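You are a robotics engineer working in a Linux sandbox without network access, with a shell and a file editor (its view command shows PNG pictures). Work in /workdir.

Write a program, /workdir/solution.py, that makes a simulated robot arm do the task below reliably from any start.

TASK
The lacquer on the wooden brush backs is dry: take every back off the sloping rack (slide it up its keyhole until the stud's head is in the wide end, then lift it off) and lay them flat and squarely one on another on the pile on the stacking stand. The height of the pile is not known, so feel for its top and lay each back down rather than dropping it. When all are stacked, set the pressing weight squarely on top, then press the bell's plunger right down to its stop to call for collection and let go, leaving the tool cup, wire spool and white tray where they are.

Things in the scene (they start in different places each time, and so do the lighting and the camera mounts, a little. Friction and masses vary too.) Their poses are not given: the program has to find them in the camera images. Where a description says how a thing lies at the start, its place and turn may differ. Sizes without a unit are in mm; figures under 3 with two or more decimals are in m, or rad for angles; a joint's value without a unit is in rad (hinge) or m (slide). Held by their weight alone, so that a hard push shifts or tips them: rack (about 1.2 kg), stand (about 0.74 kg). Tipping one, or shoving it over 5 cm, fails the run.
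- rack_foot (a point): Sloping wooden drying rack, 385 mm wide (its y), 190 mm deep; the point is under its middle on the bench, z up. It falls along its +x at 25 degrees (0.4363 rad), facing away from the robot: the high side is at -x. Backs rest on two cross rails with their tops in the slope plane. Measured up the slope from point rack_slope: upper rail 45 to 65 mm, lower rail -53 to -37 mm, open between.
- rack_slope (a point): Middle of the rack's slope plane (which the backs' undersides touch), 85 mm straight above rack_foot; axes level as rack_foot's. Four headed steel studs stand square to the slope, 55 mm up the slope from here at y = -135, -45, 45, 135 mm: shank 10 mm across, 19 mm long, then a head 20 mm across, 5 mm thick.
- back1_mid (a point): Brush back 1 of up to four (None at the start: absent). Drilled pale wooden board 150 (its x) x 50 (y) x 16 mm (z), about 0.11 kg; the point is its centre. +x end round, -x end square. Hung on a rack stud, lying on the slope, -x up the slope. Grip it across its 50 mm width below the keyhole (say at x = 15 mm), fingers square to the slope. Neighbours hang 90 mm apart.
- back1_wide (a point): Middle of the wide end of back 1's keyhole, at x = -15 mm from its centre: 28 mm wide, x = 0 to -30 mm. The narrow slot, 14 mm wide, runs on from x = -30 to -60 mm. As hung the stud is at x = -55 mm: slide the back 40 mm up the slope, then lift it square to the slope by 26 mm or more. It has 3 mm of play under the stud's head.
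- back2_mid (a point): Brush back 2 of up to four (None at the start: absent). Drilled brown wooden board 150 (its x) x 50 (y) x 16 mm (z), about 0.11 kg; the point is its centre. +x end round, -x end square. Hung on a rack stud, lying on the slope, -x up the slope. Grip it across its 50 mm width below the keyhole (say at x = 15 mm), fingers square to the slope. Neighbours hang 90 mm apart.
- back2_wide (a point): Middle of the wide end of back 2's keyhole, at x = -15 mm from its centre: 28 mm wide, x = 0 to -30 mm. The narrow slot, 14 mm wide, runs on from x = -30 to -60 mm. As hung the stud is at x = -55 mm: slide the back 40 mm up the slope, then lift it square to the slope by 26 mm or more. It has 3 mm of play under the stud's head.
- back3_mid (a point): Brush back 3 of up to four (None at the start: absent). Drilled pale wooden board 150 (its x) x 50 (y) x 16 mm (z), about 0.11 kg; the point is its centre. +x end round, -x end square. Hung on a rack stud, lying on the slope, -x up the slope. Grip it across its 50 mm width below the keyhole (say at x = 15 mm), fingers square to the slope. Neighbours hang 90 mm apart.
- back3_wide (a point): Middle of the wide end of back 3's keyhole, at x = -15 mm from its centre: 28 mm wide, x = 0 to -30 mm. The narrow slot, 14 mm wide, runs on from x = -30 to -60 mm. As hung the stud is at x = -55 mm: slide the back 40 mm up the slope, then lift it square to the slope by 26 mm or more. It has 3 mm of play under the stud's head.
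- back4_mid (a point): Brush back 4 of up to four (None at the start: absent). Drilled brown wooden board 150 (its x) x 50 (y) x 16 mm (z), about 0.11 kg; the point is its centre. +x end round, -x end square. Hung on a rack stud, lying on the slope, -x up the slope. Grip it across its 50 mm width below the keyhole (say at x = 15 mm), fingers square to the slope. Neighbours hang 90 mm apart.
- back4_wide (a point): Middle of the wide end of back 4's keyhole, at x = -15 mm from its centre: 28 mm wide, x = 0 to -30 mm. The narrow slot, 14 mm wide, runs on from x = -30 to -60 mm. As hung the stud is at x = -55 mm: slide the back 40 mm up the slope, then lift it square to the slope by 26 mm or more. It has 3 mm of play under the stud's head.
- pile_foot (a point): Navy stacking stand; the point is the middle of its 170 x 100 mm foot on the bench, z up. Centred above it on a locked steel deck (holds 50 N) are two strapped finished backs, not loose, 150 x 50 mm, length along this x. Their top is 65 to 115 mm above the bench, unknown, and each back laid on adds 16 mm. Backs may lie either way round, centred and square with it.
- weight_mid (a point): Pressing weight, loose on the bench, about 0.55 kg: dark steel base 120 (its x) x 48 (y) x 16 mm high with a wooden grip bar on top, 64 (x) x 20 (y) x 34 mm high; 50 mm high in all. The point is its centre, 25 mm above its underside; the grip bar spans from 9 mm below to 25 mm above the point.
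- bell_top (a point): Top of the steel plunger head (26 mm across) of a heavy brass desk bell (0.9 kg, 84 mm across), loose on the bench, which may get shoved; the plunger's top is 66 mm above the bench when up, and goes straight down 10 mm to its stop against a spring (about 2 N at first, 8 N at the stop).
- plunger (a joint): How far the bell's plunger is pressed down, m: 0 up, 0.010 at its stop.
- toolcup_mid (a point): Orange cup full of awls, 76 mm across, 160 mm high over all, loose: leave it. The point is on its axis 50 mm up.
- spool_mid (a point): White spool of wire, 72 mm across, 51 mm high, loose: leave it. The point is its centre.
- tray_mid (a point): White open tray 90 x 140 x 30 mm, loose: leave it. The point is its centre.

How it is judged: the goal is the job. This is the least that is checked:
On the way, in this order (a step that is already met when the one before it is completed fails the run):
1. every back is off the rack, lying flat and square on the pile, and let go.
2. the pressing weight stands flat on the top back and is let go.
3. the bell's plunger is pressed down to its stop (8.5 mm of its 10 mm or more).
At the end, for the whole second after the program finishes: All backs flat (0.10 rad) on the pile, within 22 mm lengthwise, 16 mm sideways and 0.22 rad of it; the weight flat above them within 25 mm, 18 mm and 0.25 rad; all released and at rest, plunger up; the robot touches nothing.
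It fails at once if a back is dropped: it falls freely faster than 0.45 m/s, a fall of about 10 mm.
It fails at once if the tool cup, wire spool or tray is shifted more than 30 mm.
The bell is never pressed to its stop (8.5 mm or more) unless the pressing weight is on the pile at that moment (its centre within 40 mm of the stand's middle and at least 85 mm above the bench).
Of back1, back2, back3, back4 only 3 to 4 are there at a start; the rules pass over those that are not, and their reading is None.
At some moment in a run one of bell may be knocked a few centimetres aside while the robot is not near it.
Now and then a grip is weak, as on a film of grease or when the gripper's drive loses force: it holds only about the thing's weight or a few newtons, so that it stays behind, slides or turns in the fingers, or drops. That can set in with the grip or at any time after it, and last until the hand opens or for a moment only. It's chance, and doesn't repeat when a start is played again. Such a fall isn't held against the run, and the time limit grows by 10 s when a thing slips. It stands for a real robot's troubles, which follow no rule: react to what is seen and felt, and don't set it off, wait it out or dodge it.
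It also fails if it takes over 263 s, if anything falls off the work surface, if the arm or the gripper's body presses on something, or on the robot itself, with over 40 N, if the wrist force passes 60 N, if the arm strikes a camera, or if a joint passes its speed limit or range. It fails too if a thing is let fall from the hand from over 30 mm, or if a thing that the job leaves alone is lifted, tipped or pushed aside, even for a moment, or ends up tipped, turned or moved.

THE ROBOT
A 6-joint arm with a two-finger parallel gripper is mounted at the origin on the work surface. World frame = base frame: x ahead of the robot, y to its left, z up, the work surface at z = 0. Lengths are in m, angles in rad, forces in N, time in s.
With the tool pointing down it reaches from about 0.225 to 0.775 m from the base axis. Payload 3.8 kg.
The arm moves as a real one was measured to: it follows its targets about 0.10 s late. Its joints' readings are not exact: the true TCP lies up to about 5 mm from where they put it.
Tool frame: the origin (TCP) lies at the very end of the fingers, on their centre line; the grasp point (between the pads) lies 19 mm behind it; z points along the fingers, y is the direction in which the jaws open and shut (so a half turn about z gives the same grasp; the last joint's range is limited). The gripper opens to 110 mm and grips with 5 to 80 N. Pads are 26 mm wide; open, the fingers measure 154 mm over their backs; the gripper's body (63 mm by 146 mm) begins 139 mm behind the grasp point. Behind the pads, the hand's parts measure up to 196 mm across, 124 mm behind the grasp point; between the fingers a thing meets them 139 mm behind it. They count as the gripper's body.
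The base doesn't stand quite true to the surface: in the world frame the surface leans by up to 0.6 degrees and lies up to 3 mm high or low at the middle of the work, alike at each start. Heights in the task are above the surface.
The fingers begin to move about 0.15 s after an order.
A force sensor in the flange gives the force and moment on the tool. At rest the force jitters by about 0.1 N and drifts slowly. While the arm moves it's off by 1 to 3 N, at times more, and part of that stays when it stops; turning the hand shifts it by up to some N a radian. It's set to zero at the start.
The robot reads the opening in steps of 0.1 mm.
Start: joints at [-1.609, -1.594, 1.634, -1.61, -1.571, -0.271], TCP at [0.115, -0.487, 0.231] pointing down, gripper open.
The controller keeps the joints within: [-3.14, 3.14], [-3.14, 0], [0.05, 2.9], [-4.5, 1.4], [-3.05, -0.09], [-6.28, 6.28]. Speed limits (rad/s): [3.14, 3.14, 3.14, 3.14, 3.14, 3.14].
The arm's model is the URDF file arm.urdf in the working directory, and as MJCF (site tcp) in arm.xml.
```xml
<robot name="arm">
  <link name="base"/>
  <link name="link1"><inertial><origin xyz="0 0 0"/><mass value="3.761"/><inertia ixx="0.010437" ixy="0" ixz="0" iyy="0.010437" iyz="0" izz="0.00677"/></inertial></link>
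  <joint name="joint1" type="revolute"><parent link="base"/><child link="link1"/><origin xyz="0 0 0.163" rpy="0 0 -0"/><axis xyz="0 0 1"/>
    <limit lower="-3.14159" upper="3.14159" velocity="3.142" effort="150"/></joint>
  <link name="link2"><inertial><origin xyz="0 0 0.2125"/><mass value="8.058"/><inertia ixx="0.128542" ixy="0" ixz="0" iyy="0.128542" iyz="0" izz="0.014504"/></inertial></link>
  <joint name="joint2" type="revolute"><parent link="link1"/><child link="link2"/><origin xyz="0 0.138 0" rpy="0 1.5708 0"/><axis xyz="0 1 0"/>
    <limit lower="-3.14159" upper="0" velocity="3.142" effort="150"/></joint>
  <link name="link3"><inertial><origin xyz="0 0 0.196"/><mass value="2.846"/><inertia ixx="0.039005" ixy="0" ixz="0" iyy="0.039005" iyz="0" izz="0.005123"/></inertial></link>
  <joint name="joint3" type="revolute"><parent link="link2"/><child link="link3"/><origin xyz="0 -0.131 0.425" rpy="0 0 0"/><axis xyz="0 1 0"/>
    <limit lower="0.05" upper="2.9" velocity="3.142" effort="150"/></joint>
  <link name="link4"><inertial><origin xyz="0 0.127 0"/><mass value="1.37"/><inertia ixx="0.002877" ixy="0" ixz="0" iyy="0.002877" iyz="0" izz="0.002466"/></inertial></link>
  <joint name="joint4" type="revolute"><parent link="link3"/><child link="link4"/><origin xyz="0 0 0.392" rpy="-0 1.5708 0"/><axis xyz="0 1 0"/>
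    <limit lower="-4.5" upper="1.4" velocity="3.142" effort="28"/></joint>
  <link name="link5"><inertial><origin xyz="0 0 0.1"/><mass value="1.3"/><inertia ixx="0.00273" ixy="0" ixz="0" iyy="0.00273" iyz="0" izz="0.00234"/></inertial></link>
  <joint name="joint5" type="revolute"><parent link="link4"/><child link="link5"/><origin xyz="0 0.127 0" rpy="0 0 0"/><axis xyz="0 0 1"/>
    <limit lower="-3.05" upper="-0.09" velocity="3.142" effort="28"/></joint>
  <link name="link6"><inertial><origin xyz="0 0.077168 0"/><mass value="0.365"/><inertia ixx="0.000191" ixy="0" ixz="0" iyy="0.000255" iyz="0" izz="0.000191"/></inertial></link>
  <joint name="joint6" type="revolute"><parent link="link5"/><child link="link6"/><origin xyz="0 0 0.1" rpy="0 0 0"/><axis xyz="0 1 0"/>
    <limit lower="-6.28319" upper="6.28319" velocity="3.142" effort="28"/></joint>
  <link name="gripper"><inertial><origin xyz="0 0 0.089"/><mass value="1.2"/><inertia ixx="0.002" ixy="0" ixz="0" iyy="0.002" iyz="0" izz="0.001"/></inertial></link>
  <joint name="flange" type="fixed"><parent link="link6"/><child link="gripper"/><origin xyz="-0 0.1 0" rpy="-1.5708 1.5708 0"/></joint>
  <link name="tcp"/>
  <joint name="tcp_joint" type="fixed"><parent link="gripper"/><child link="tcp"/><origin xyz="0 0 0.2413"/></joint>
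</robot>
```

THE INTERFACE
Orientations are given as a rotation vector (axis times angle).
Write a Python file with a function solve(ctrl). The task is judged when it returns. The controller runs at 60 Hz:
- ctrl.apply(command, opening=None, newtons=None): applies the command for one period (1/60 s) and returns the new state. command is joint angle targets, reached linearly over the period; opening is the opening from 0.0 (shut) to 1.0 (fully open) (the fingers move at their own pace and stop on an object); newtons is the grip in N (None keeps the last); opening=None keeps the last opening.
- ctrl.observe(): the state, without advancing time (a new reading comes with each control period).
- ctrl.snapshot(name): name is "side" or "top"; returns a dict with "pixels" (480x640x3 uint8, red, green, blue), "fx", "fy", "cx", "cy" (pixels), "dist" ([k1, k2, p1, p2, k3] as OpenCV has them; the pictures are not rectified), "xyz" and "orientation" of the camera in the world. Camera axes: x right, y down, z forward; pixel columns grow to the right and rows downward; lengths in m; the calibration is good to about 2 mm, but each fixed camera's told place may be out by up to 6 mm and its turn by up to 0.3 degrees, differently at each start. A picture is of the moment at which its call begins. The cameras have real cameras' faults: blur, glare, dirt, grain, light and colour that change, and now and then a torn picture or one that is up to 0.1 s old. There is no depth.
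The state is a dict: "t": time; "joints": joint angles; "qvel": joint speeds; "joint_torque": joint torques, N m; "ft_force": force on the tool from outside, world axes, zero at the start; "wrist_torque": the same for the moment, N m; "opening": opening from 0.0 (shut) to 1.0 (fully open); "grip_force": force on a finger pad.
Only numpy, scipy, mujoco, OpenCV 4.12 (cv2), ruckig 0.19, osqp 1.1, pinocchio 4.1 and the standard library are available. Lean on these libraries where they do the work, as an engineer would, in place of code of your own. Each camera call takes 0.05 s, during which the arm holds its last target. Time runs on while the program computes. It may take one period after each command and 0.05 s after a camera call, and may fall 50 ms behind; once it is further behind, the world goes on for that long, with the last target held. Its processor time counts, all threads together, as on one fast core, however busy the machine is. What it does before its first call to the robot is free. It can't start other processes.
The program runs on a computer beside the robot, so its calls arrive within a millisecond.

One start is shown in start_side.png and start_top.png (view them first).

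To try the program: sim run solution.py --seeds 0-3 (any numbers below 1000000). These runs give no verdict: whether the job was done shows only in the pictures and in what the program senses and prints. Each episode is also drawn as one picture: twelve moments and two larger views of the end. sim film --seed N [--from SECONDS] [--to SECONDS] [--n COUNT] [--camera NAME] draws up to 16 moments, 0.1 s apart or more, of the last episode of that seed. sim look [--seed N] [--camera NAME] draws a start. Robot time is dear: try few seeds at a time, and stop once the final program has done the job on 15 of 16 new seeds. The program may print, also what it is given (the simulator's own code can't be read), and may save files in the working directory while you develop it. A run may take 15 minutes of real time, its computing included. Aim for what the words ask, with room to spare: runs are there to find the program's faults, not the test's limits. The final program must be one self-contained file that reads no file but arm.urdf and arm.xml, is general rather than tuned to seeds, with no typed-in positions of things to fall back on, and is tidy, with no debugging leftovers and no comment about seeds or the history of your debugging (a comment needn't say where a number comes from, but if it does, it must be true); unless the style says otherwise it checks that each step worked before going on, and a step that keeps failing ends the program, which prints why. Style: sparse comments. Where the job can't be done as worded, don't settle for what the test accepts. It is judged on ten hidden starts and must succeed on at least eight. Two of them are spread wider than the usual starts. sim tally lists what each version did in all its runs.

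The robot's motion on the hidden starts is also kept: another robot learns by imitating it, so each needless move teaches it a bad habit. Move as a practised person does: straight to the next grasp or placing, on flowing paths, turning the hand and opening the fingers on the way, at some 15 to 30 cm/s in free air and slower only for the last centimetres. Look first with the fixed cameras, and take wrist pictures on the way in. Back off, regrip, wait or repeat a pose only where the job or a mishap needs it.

```bash
cd /workdir; ls -la; cat arm.xml; sim --help; nproc
```

View /workdir/start_side.png

View /workdir/start_top.png

```text
total 656
drwxr-xr-x  3 agent agent   4096 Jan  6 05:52 .
drwxr-xr-x 23 root  root    4096 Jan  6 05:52 ..
-rw-r--r--  1 agent agent   2853 Jan  1  1970 arm.urdf
-rw-r--r--  1 agent agent   1907 Jan  1  1970 arm.xml
drwxr-xr-x  2 agent agent   4096 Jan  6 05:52 pics
-rw-r--r--  1 agent agent 277203 Jan  1  1970 start_side.png
-rw-r--r--  1 agent agent 371702 Jan  1  1970 start_top.png
<mujoco model="arm">
  <compiler angle="radian" eulerseq="XYZ"/>
  <worldbody>
    <body name="link1" pos="0 0 0.163" euler="0 0 -0">
      <joint name="joint1" axis="0 0 1" range="-3.14159 3.14159" armature="2.93"/>
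      <inertial pos="0 0 0" mass="3.761" fullinertia="0.010437 0.010437 0.00677 0 0 0"/>
      <body name="link2" pos="0 0.138 0" euler="0 1.5708 0">
        <joint name="joint2" axis="0 1 0" range="-3.14159 0" armature="2.94"/>
        <inertial pos="0 0 0.2125" mass="8.058" fullinertia="0.128542 0.128542 0.014504 0 0 0"/>
        <body name="link3" pos="0 -0.131 0.425" euler="0 0 0">
          <joint name="joint3" axis="0 1 0" range="0.05 2.9" armature="2.6"/>
          <inertial pos="0 0 0.196" mass="2.846" fullinertia="0.039005 0.039005 0.005123 0 0 0"/>
          <body name="link4" pos="0 0 0.392" euler="-0 1.5708 0">
            <joint name="joint4" axis="0 1 0" range="-4.5 1.4" armature="0.307"/>
            <inertial pos="0 0.127 0" mass="1.37" fullinertia="0.002877 0.002877 0.002466 0 0 0"/>
            <body name="link5" pos="0 0.127 0" euler="0 0 0">
              <joint name="joint5" axis="0 0 1" range="-3.05 -0.09" armature="0.302"/>
              <inertial pos="0 0 0.1" mass="1.3" fullinertia="0.00273 0.00273 0.00234 0 0 0"/>
              <body name="link6" pos="0 0 0.1" euler="0 0 0">
                <joint name="joint6" axis="0 1 0" range="-6.28319 6.28319" armature="0.292"/>
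                <inertial pos="0 0.077168 0" mass="0.365" fullinertia="0.000191 0.000255 0.000191 0 0 0"/>
                <body name="gripper" pos="-0 0.1 0" euler="-1.5708 1.5708 0">
                  <inertial pos="0 0 0.089" mass="1.2" diaginertia="0.002 0.002 0.001"/>
                  <site name="tcp" pos="0 0 0.2413"/>
                </body>
              </body>
            </body>
          </body>
        </body>
      </body>
    </body>
  </worldbody>
</mujoco>usage: sim [-h] {run,look,film,tally} ...

positional arguments:
  {run,look,film,tally}

options:
  -h, --help            show this help message and exit
4
```

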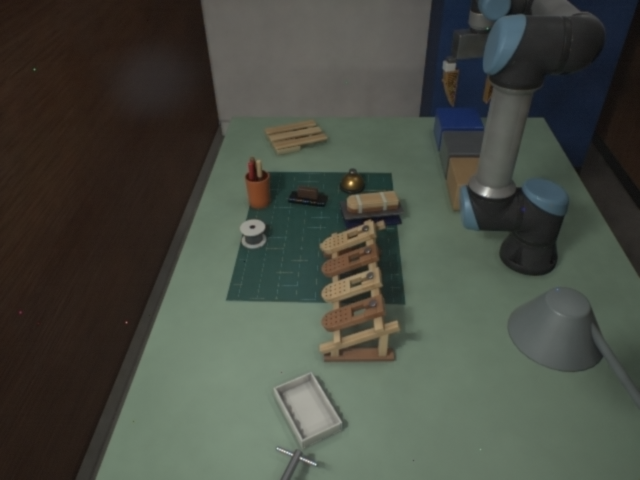

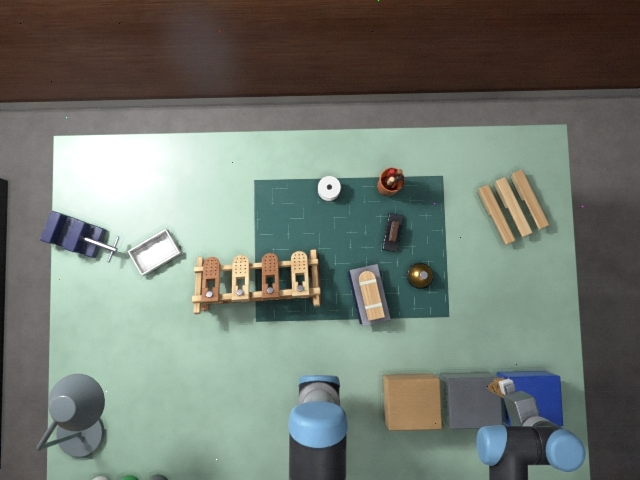

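```bash
cd /workdir; for c in run look film tally; do sim $c --help; done; ls pics; mkdir -p data dev
cat > dev/grab.py <<'E'
import numpy as np, pickle, time, os
def solve(ctrl):
    s=ctrl.observe()
    d={'state':s,'top':[],'side':[]}
    for i in range(4):
        for c in ('top','side'):
            d[c].append(ctrl.snapshot(c))
    n=len([f for f in os.listdir('/workdir/data') if f.endswith('.pkl')])
    name='/workdir/data/%.6f.pkl'%abs(d['top'][0]['xyz'][0]*d['side'][0]['xyz'][1])
    pickle.dump(d,open(name,'wb'))
    print('FILE',name)
    for c in ('top','side'): print({k:v for k,v in d[c][0].items() if k!='pixels'})
    print(s)
E
time sim run dev/grab.py --seeds 0-1
```

```text
usage: sim run [-h] [--seeds SEEDS] [--film] program

positional arguments:
  program

options:
  -h, --help     show this help message and exit
  --seeds SEEDS
  --film
usage: sim look [-h] [--seed SEED] [--camera CAMERA]

options:
  -h, --help       show this help message and exit
  --seed SEED
  --camera CAMERA
usage: sim film [-h] [--seed SEED] [--from START] [--to STOP] [--n N]
                [--camera CAMERA]

options:
  -h, --help       show this help message and exit
  --seed SEED
  --from START
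  --to STOP
  --n N
  --camera CAMERA
usage: sim tally [-h] [program]

positional arguments:
  program

options:
  -h, --help  show this help message and exit
seed 0: ran (1.7 s)
  peaks (forces smoothed over 0.04 s; joint_speed as a share of its limit): {'wrist_N': 0.02, 'joint_speed': 0.0}
  printed:
    FILE /workdir/data/0.494975.pkl
    {'fx': 509.1, 'fy': 509.1, 'cx': 317.3, 'cy': 246.6, 'dist': array([-0.0003,  0.    ,  0.    ,  0.    ,  0.    ]), 'xyz': array([0.42683069, 0.01353517, 1.62376037]), 'orientation': array([-2.167551  ,  2.18242145, -0.12033902])}
    {'fx': 536.07, 'fy': 536.07, 'cx': 319.5, 'cy': 239.5, 'dist': array([0., 0., 0., 0., 0.]), 'xyz': array([0.49572937, 1.15965234, 0.97618464]), 'orientation': array([-0.13316419,  2.79358095, -1.37967886])}
    {'t': 0.0, 'joints': array([-1.609308, -1.594308,  1.633812, -1.610292, -1.5708  , -0.27132 ]), 'qvel': array([ 0.00204482, -0.00109125, -0.00301171, -0.00205931, -0.00243807,
           -0.0003182 ]), 'joint_torque': array([ 1.50561453e-01, -2.40767053e+01, -2.45539311e+01, -2.81797647e+00,
           -1.05351152e-02,  2.75329014e-03]), 'ft_force': array([0., 0., 0.]), 'wrist_torque': array([-6.79303086e-05, -9.55801144e-04,  5.78174052e-04]), 'grip_force': 0.0, 'opening': 0.9999999999999999}
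seed 1: ran (1.7 s)
  peaks (forces smoothed over 0.04 s; joint_speed as a share of its limit): {'wrist_N': 0.02, 'joint_speed': 0.0}
  printed:
    FILE /workdir/data/0.480594.pkl
    {'fx': 509.1, 'fy': 509.1, 'cx': 317.3, 'cy': 246.6, 'dist': array([-0.0003,  0.    ,  0.    ,  0.    ,  0.    ]), 'xyz': array([0.40932504, 0.02429932, 1.64472279]), 'orientation': array([-2.14773638,  2.19073209, -0.1227314 ])}
    {'fx': 536.07, 'fy': 536.07, 'cx': 319.5, 'cy': 239.5, 'dist': array([0., 0., 0., 0., 0.]), 'xyz': array([0.49529632, 1.17411214, 0.99047173]), 'orientation': array([-0.06868907,  2.7843118 , -1.36401174])}
    {'t': 0.0, 'joints': array([-1.609296, -1.594296,  1.6338  , -1.610304, -1.5708  , -0.271296]), 'qvel': array([-0.00054871,  0.00073701, -0.00245855, -0.00065449,  0.00477892,
            0.00295424]), 'joint_torque': array([ 1.52074982e-01, -2.40858576e+01, -2.45504767e+01, -2.81693996e+00,
           -2.82250968e-03,  6.46102156e-03]), 'ft_force': array([0., 0., 0.]), 'wrist_torque': array([0.01107828, 0.00738509, 0.00417442]), 'grip_force': 0.0, 'opening': 0.9999999999999999}
2 run

real	0m7.887s
user	0m0.050s
sys	0m0.003s
```

```bash
cd /workdir; mv data/0.494975.pkl data/s0.pkl; mv data/0.480594.pkl data/s1.pkl; sim run dev/grab.py --seeds 2-23 > dev/log; awk '/^seed/{s=$2; sub(":","",s)} /FILE/{print "mv",$2,"data/s" s ".pkl"}' dev/log | sh; ls data pics
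cat > dev/mont.py <<'E'
import pickle,cv2,numpy as np
for c in ('top','side'):
  for g in range(2):
    ims=[]
    for s in range(12*g,12*g+12):
        d=pickle.load(open(f'data/s{s}.pkl','rb'))
        im=d[c][0]['pixels'][:,:,::-1].copy()
        im=im[100:400,80:560] if c=='top' else im[110:450,100:580]
        im=im.copy();cv2.putText(im,str(s),(5,20),0,.7,(0,0,255),2)
        ims.append(im)
    cv2.imwrite(f'dev/m_{c}{g}.png',np.vstack([np.hstack(ims[i:i+3]) for i in range(0,12,3)]))
E
python3 dev/mont.py
```

View /workdir/dev/m_top0.png

View /workdir/dev/m_top1.png

View /workdir/dev/m_side0.png

```text
data:
s0.pkl
s1.pkl
s10.pkl
s11.pkl
s12.pkl
s13.pkl
s14.pkl
s15.pkl
s16.pkl
s17.pkl
s18.pkl
s19.pkl
s2.pkl
s20.pkl
s21.pkl
s22.pkl
s23.pkl
s3.pkl
s4.pkl
s5.pkl
s6.pkl
s7.pkl
s8.pkl
s9.pkl

pics:
```

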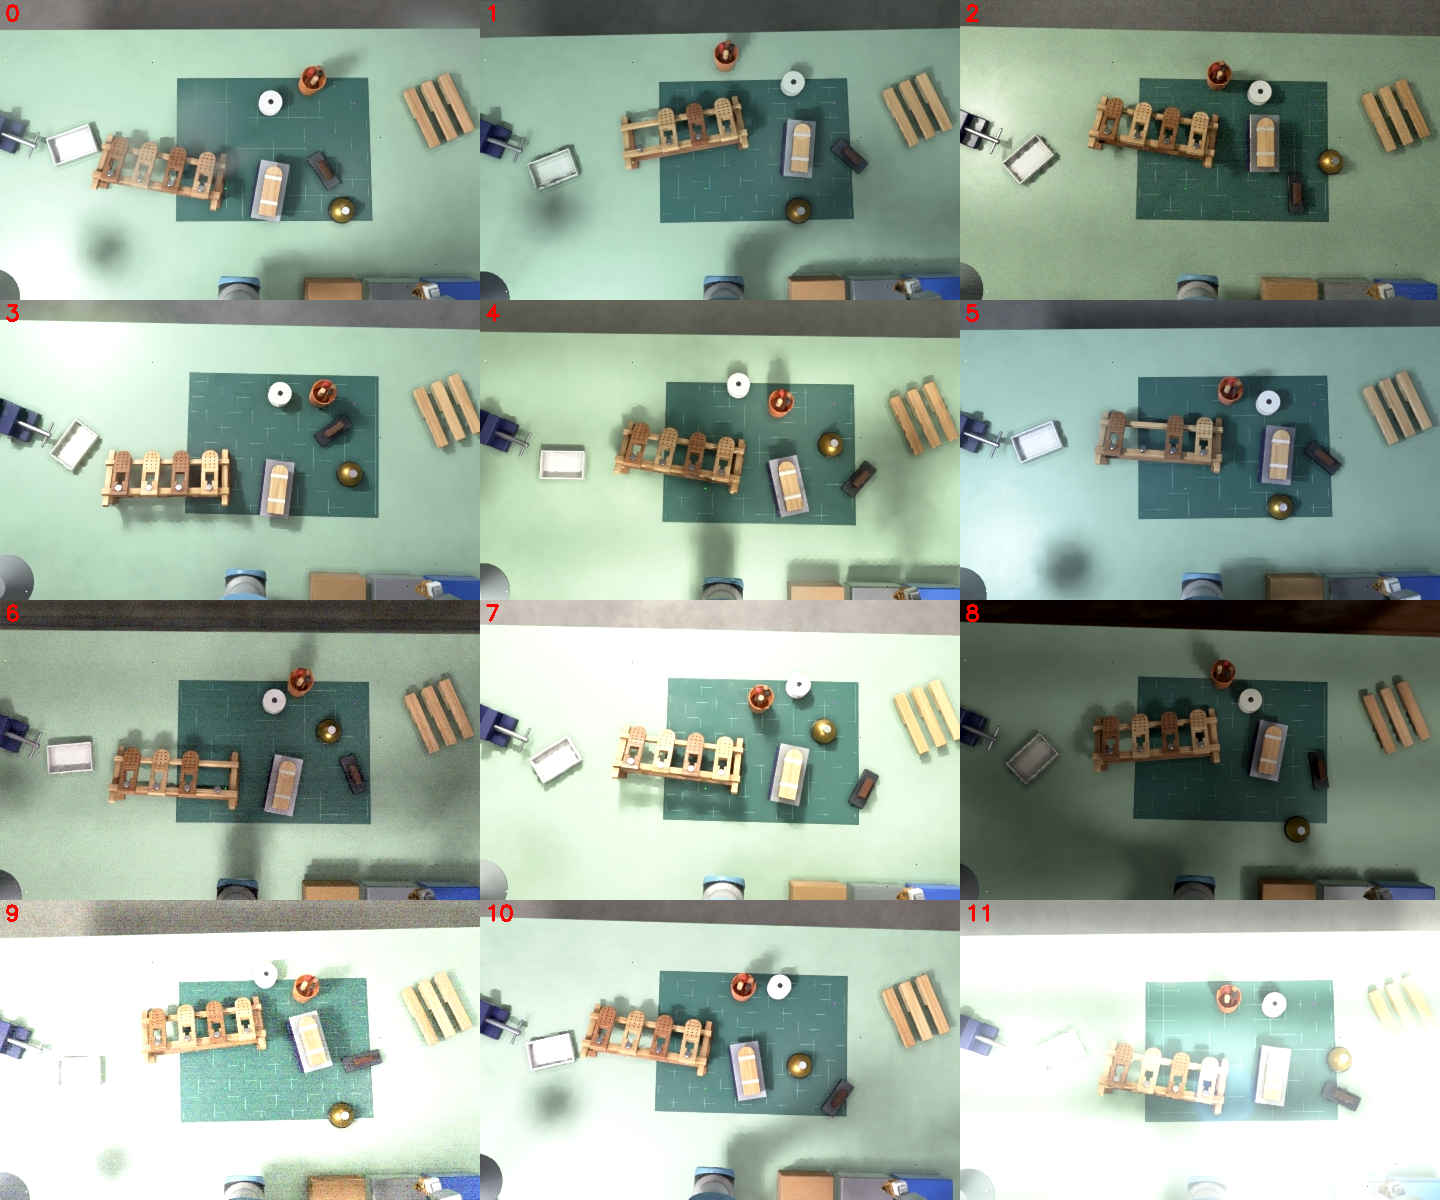

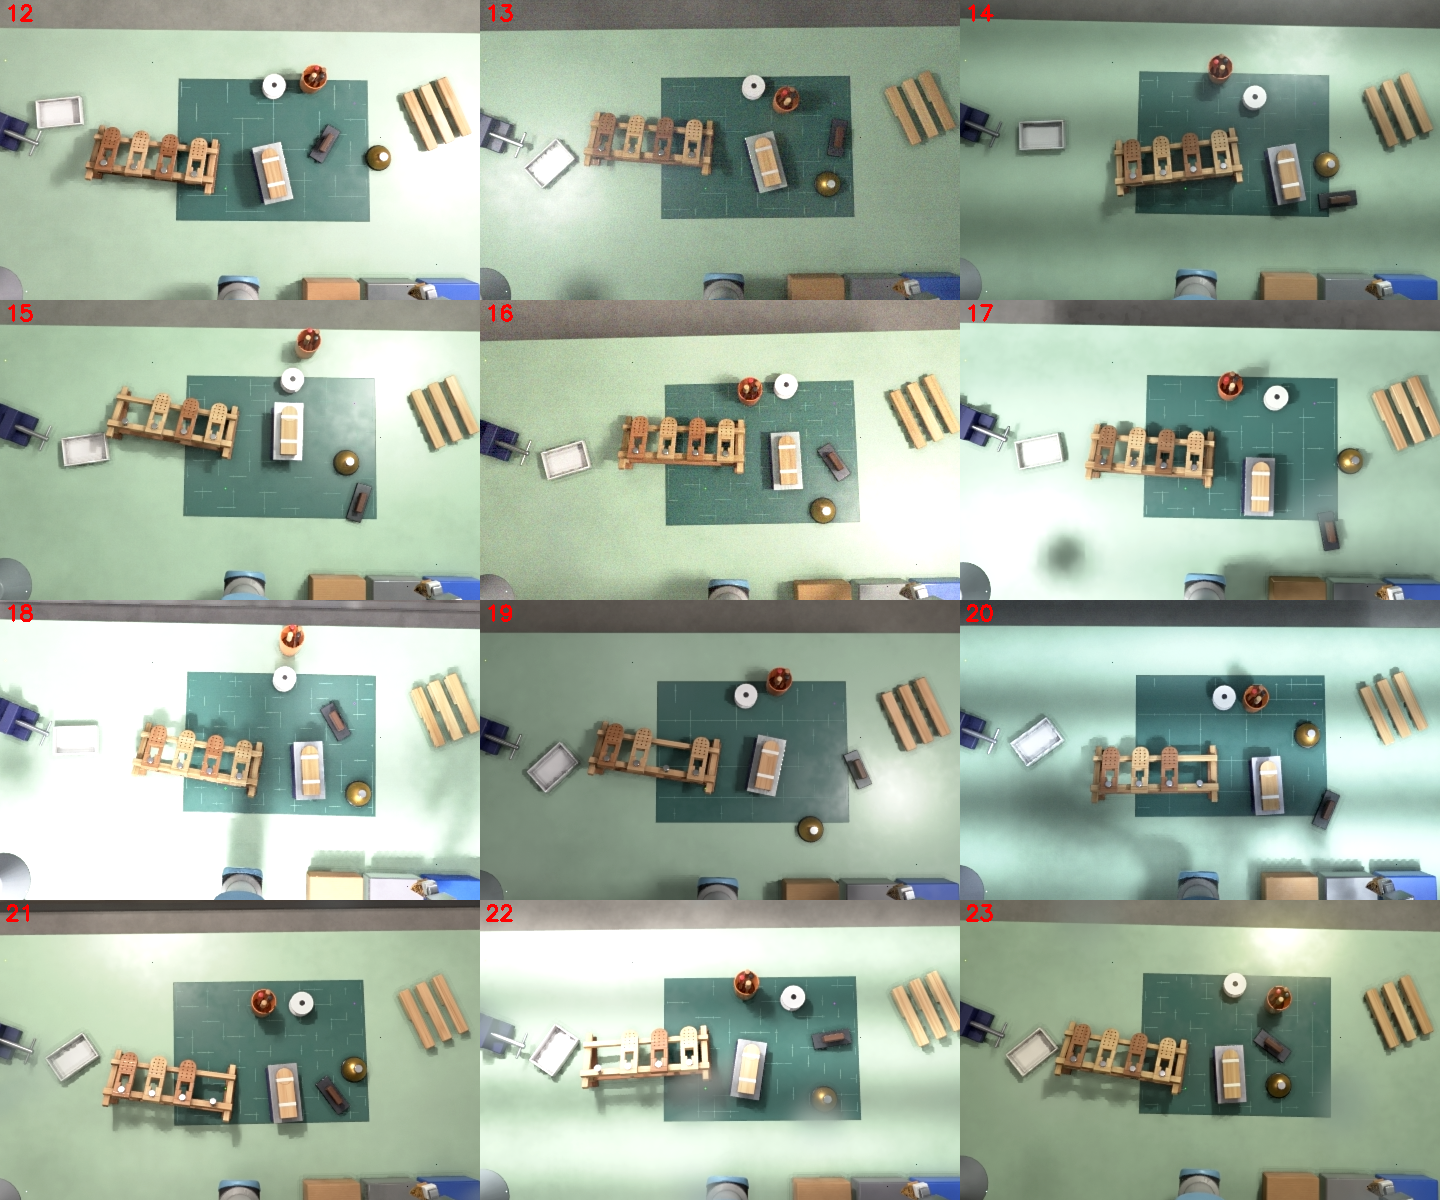

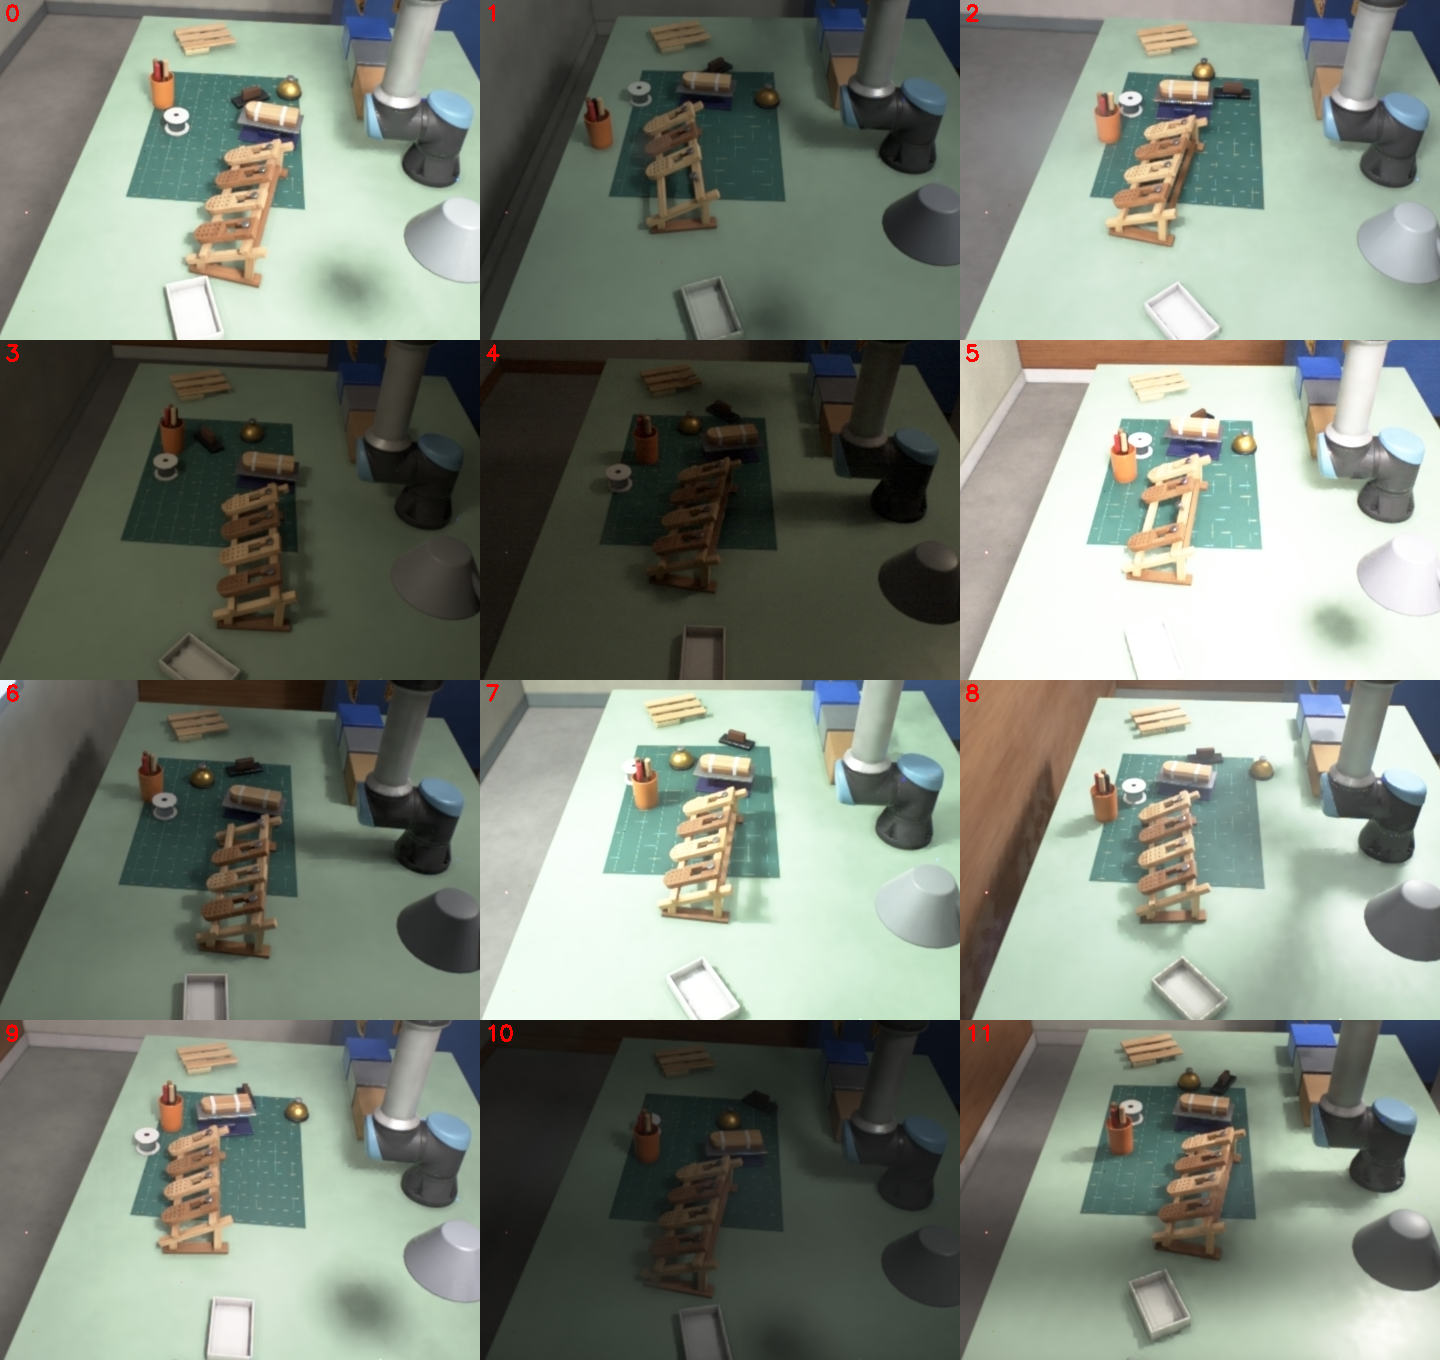

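```bash
cd /workdir; cat > dev/common.py <<'E'
import pickle,cv2,numpy as np
from scipy.spatial.transform import Rotation as Ro
def load(s): return pickle.load(open(f'/workdir/data/s{s}.pkl','rb'))
def proj(c,P):
    R=Ro.from_rotvec(c['orientation']).as_matrix()
    q=(np.asarray(P)-c['xyz'])@R
    return np.stack([q[...,0]/q[...,2]*c['fx']+c['cx'],q[...,1]/q[...,2]*c['fy']+c['cy']],-1)
def ortho(c,im,z,x0,x1,y0,y1,r):
    X,Y=np.meshgrid(np.arange(x1,x0,-r),np.arange(y1,y0,-r),indexing='ij')
    uv=proj(c,np.stack([X,Y,X*0+z],-1)).astype(np.float32)
    return cv2.remap(im,uv[...,0],uv[...,1],cv2.INTER_CUBIC)
E
cat > dev/z.py <<'E'
from common import *
rows=[]
for s in (15,21):
    d=load(s); im=np.mean([x['pixels'] for x in d['top']],0).astype(np.uint8)[:,:,::-1]
    rows.append(cv2.resize(im[175:335,170:470],None,fx=5,fy=5,interpolation=cv2.INTER_CUBIC))
cv2.imwrite('dev/z1.png',np.vstack(rows))
rows=[]
for s in (15,21,2):
    d=load(s); im=np.mean([x['pixels'] for x in d['side']],0)[:,:,::-1]
    im=im[150:400,230:440]; im=np.clip(im*240/np.percentile(im,99),0,255).astype(np.uint8)
    rows.append(cv2.resize(im,None,fx=3.3,fy=3.3,interpolation=cv2.INTER_CUBIC))
cv2.imwrite('dev/z2.png',np.hstack(rows))
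for s in range(24):
    d=load(s)
    print(s,[[round(float(np.abs(x['pixels'].astype(float)-d[c][0]['pixels']).mean()),1) for x in d[c][1:]] for c in ('top','side')],[round(x['pixels'].mean()) for x in d['top']],d['top'][0]['xyz'].round(3),(d['top'][0]['xyz']==d['top'][1]['xyz']).all())
E
python3 dev/z.py
```

View /workdir/dev/z1.png

View /workdir/dev/z2.png

```text
0 [[24.9, 0.4, 0.4], [1.2, 0.4, 0.7]] [144, 120, 144, 144] [0.427 0.014 1.624] True
1 [[33.8, 0.5, 0.5], [1.7, 2.7, 3.8]] [121, 155, 121, 121] [0.409 0.024 1.645] True
2 [[27.3, 9.1, 5.8], [0.4, 2.9, 3.5]] [102, 74, 93, 102] [0.421 0.041 1.65 ] True
3 [[1.5, 55.5, 10.1], [0.7, 0.7, 0.7]] [140, 140, 84, 150] [0.434 0.025 1.651] True
4 [[5.9, 23.2, 9.5], [2.0, 1.9, 2.0]] [142, 136, 118, 148] [0.41  0.011 1.648] True
5 [[71.9, 67.4, 38.1], [1.0, 1.0, 1.1]] [121, 193, 188, 159] [0.419 0.036 1.636] True
6 [[35.5, 7.7, 8.0], [4.2, 6.7, 7.1]] [135, 99, 134, 133] [0.446 0.01  1.638] True
7 [[49.2, 78.2, 57.3], [3.5, 4.1, 4.9]] [191, 141, 112, 133] [0.406 0.015 1.629] True
8 [[22.9, 7.0, 7.4], [0.8, 2.0, 2.0]] [61, 38, 61, 61] [0.441 0.033 1.641] True
9 [[6.9, 6.8, 6.9], [1.3, 2.0, 2.5]] [200, 200, 200, 200] [0.42  0.024 1.649] True
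10 [[19.8, 18.6, 18.7], [2.7, 4.3, 4.5]] [164, 184, 146, 146] [0.446 0.015 1.655] True
11 [[12.6, 20.6, 23.2], [15.4, 25.5, 27.4]] [221, 220, 221, 236] [0.416 0.016 1.655] True
12 [[5.5, 5.7, 5.7], [7.1, 11.5, 12.0]] [158, 164, 164, 164] [0.429 0.031 1.638] True
13 [[25.9, 22.5, 12.7], [0.8, 0.8, 0.7]] [118, 92, 95, 105] [0.444 0.022 1.651] True
14 [[48.5, 25.0, 26.4], [1.4, 2.0, 2.2]] [103, 151, 122, 124] [0.44  0.024 1.642] True
15 [[5.5, 5.6, 25.5], [1.8, 3.1, 4.1]] [145, 150, 150, 170] [0.417 0.028 1.65 ] True
16 [[4.9, 4.9, 4.9], [1.6, 1.0, 0.9]] [154, 154, 154, 154] [0.42  0.002 1.647] True
17 [[4.3, 13.8, 7.1], [3.5, 4.5, 4.2]] [153, 155, 139, 154] [0.447 0.036 1.635] True
18 [[3.8, 3.8, 13.9], [1.5, 3.8, 1.5]] [205, 209, 209, 219] [0.43  0.007 1.648] True
19 [[0.5, 0.5, 0.5], [0.3, 0.3, 0.3]] [104, 104, 104, 104] [0.443 0.017 1.644] True
20 [[22.6, 37.7, 40.6], [0.5, 0.5, 0.5]] [146, 154, 158, 130] [0.442 0.041 1.651] True
21 [[45.2, 1.7, 1.8], [4.3, 4.2, 4.4]] [128, 173, 127, 128] [0.441 0.04  1.634] True
22 [[22.3, 51.2, 57.5], [1.0, 1.5, 1.6]] [171, 152, 120, 114] [0.414 0.012 1.622] True
23 [[9.6, 9.6, 26.3], [1.8, 2.8, 2.9]] [112, 122, 122, 138] [0.432 0.028 1.658] True
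```

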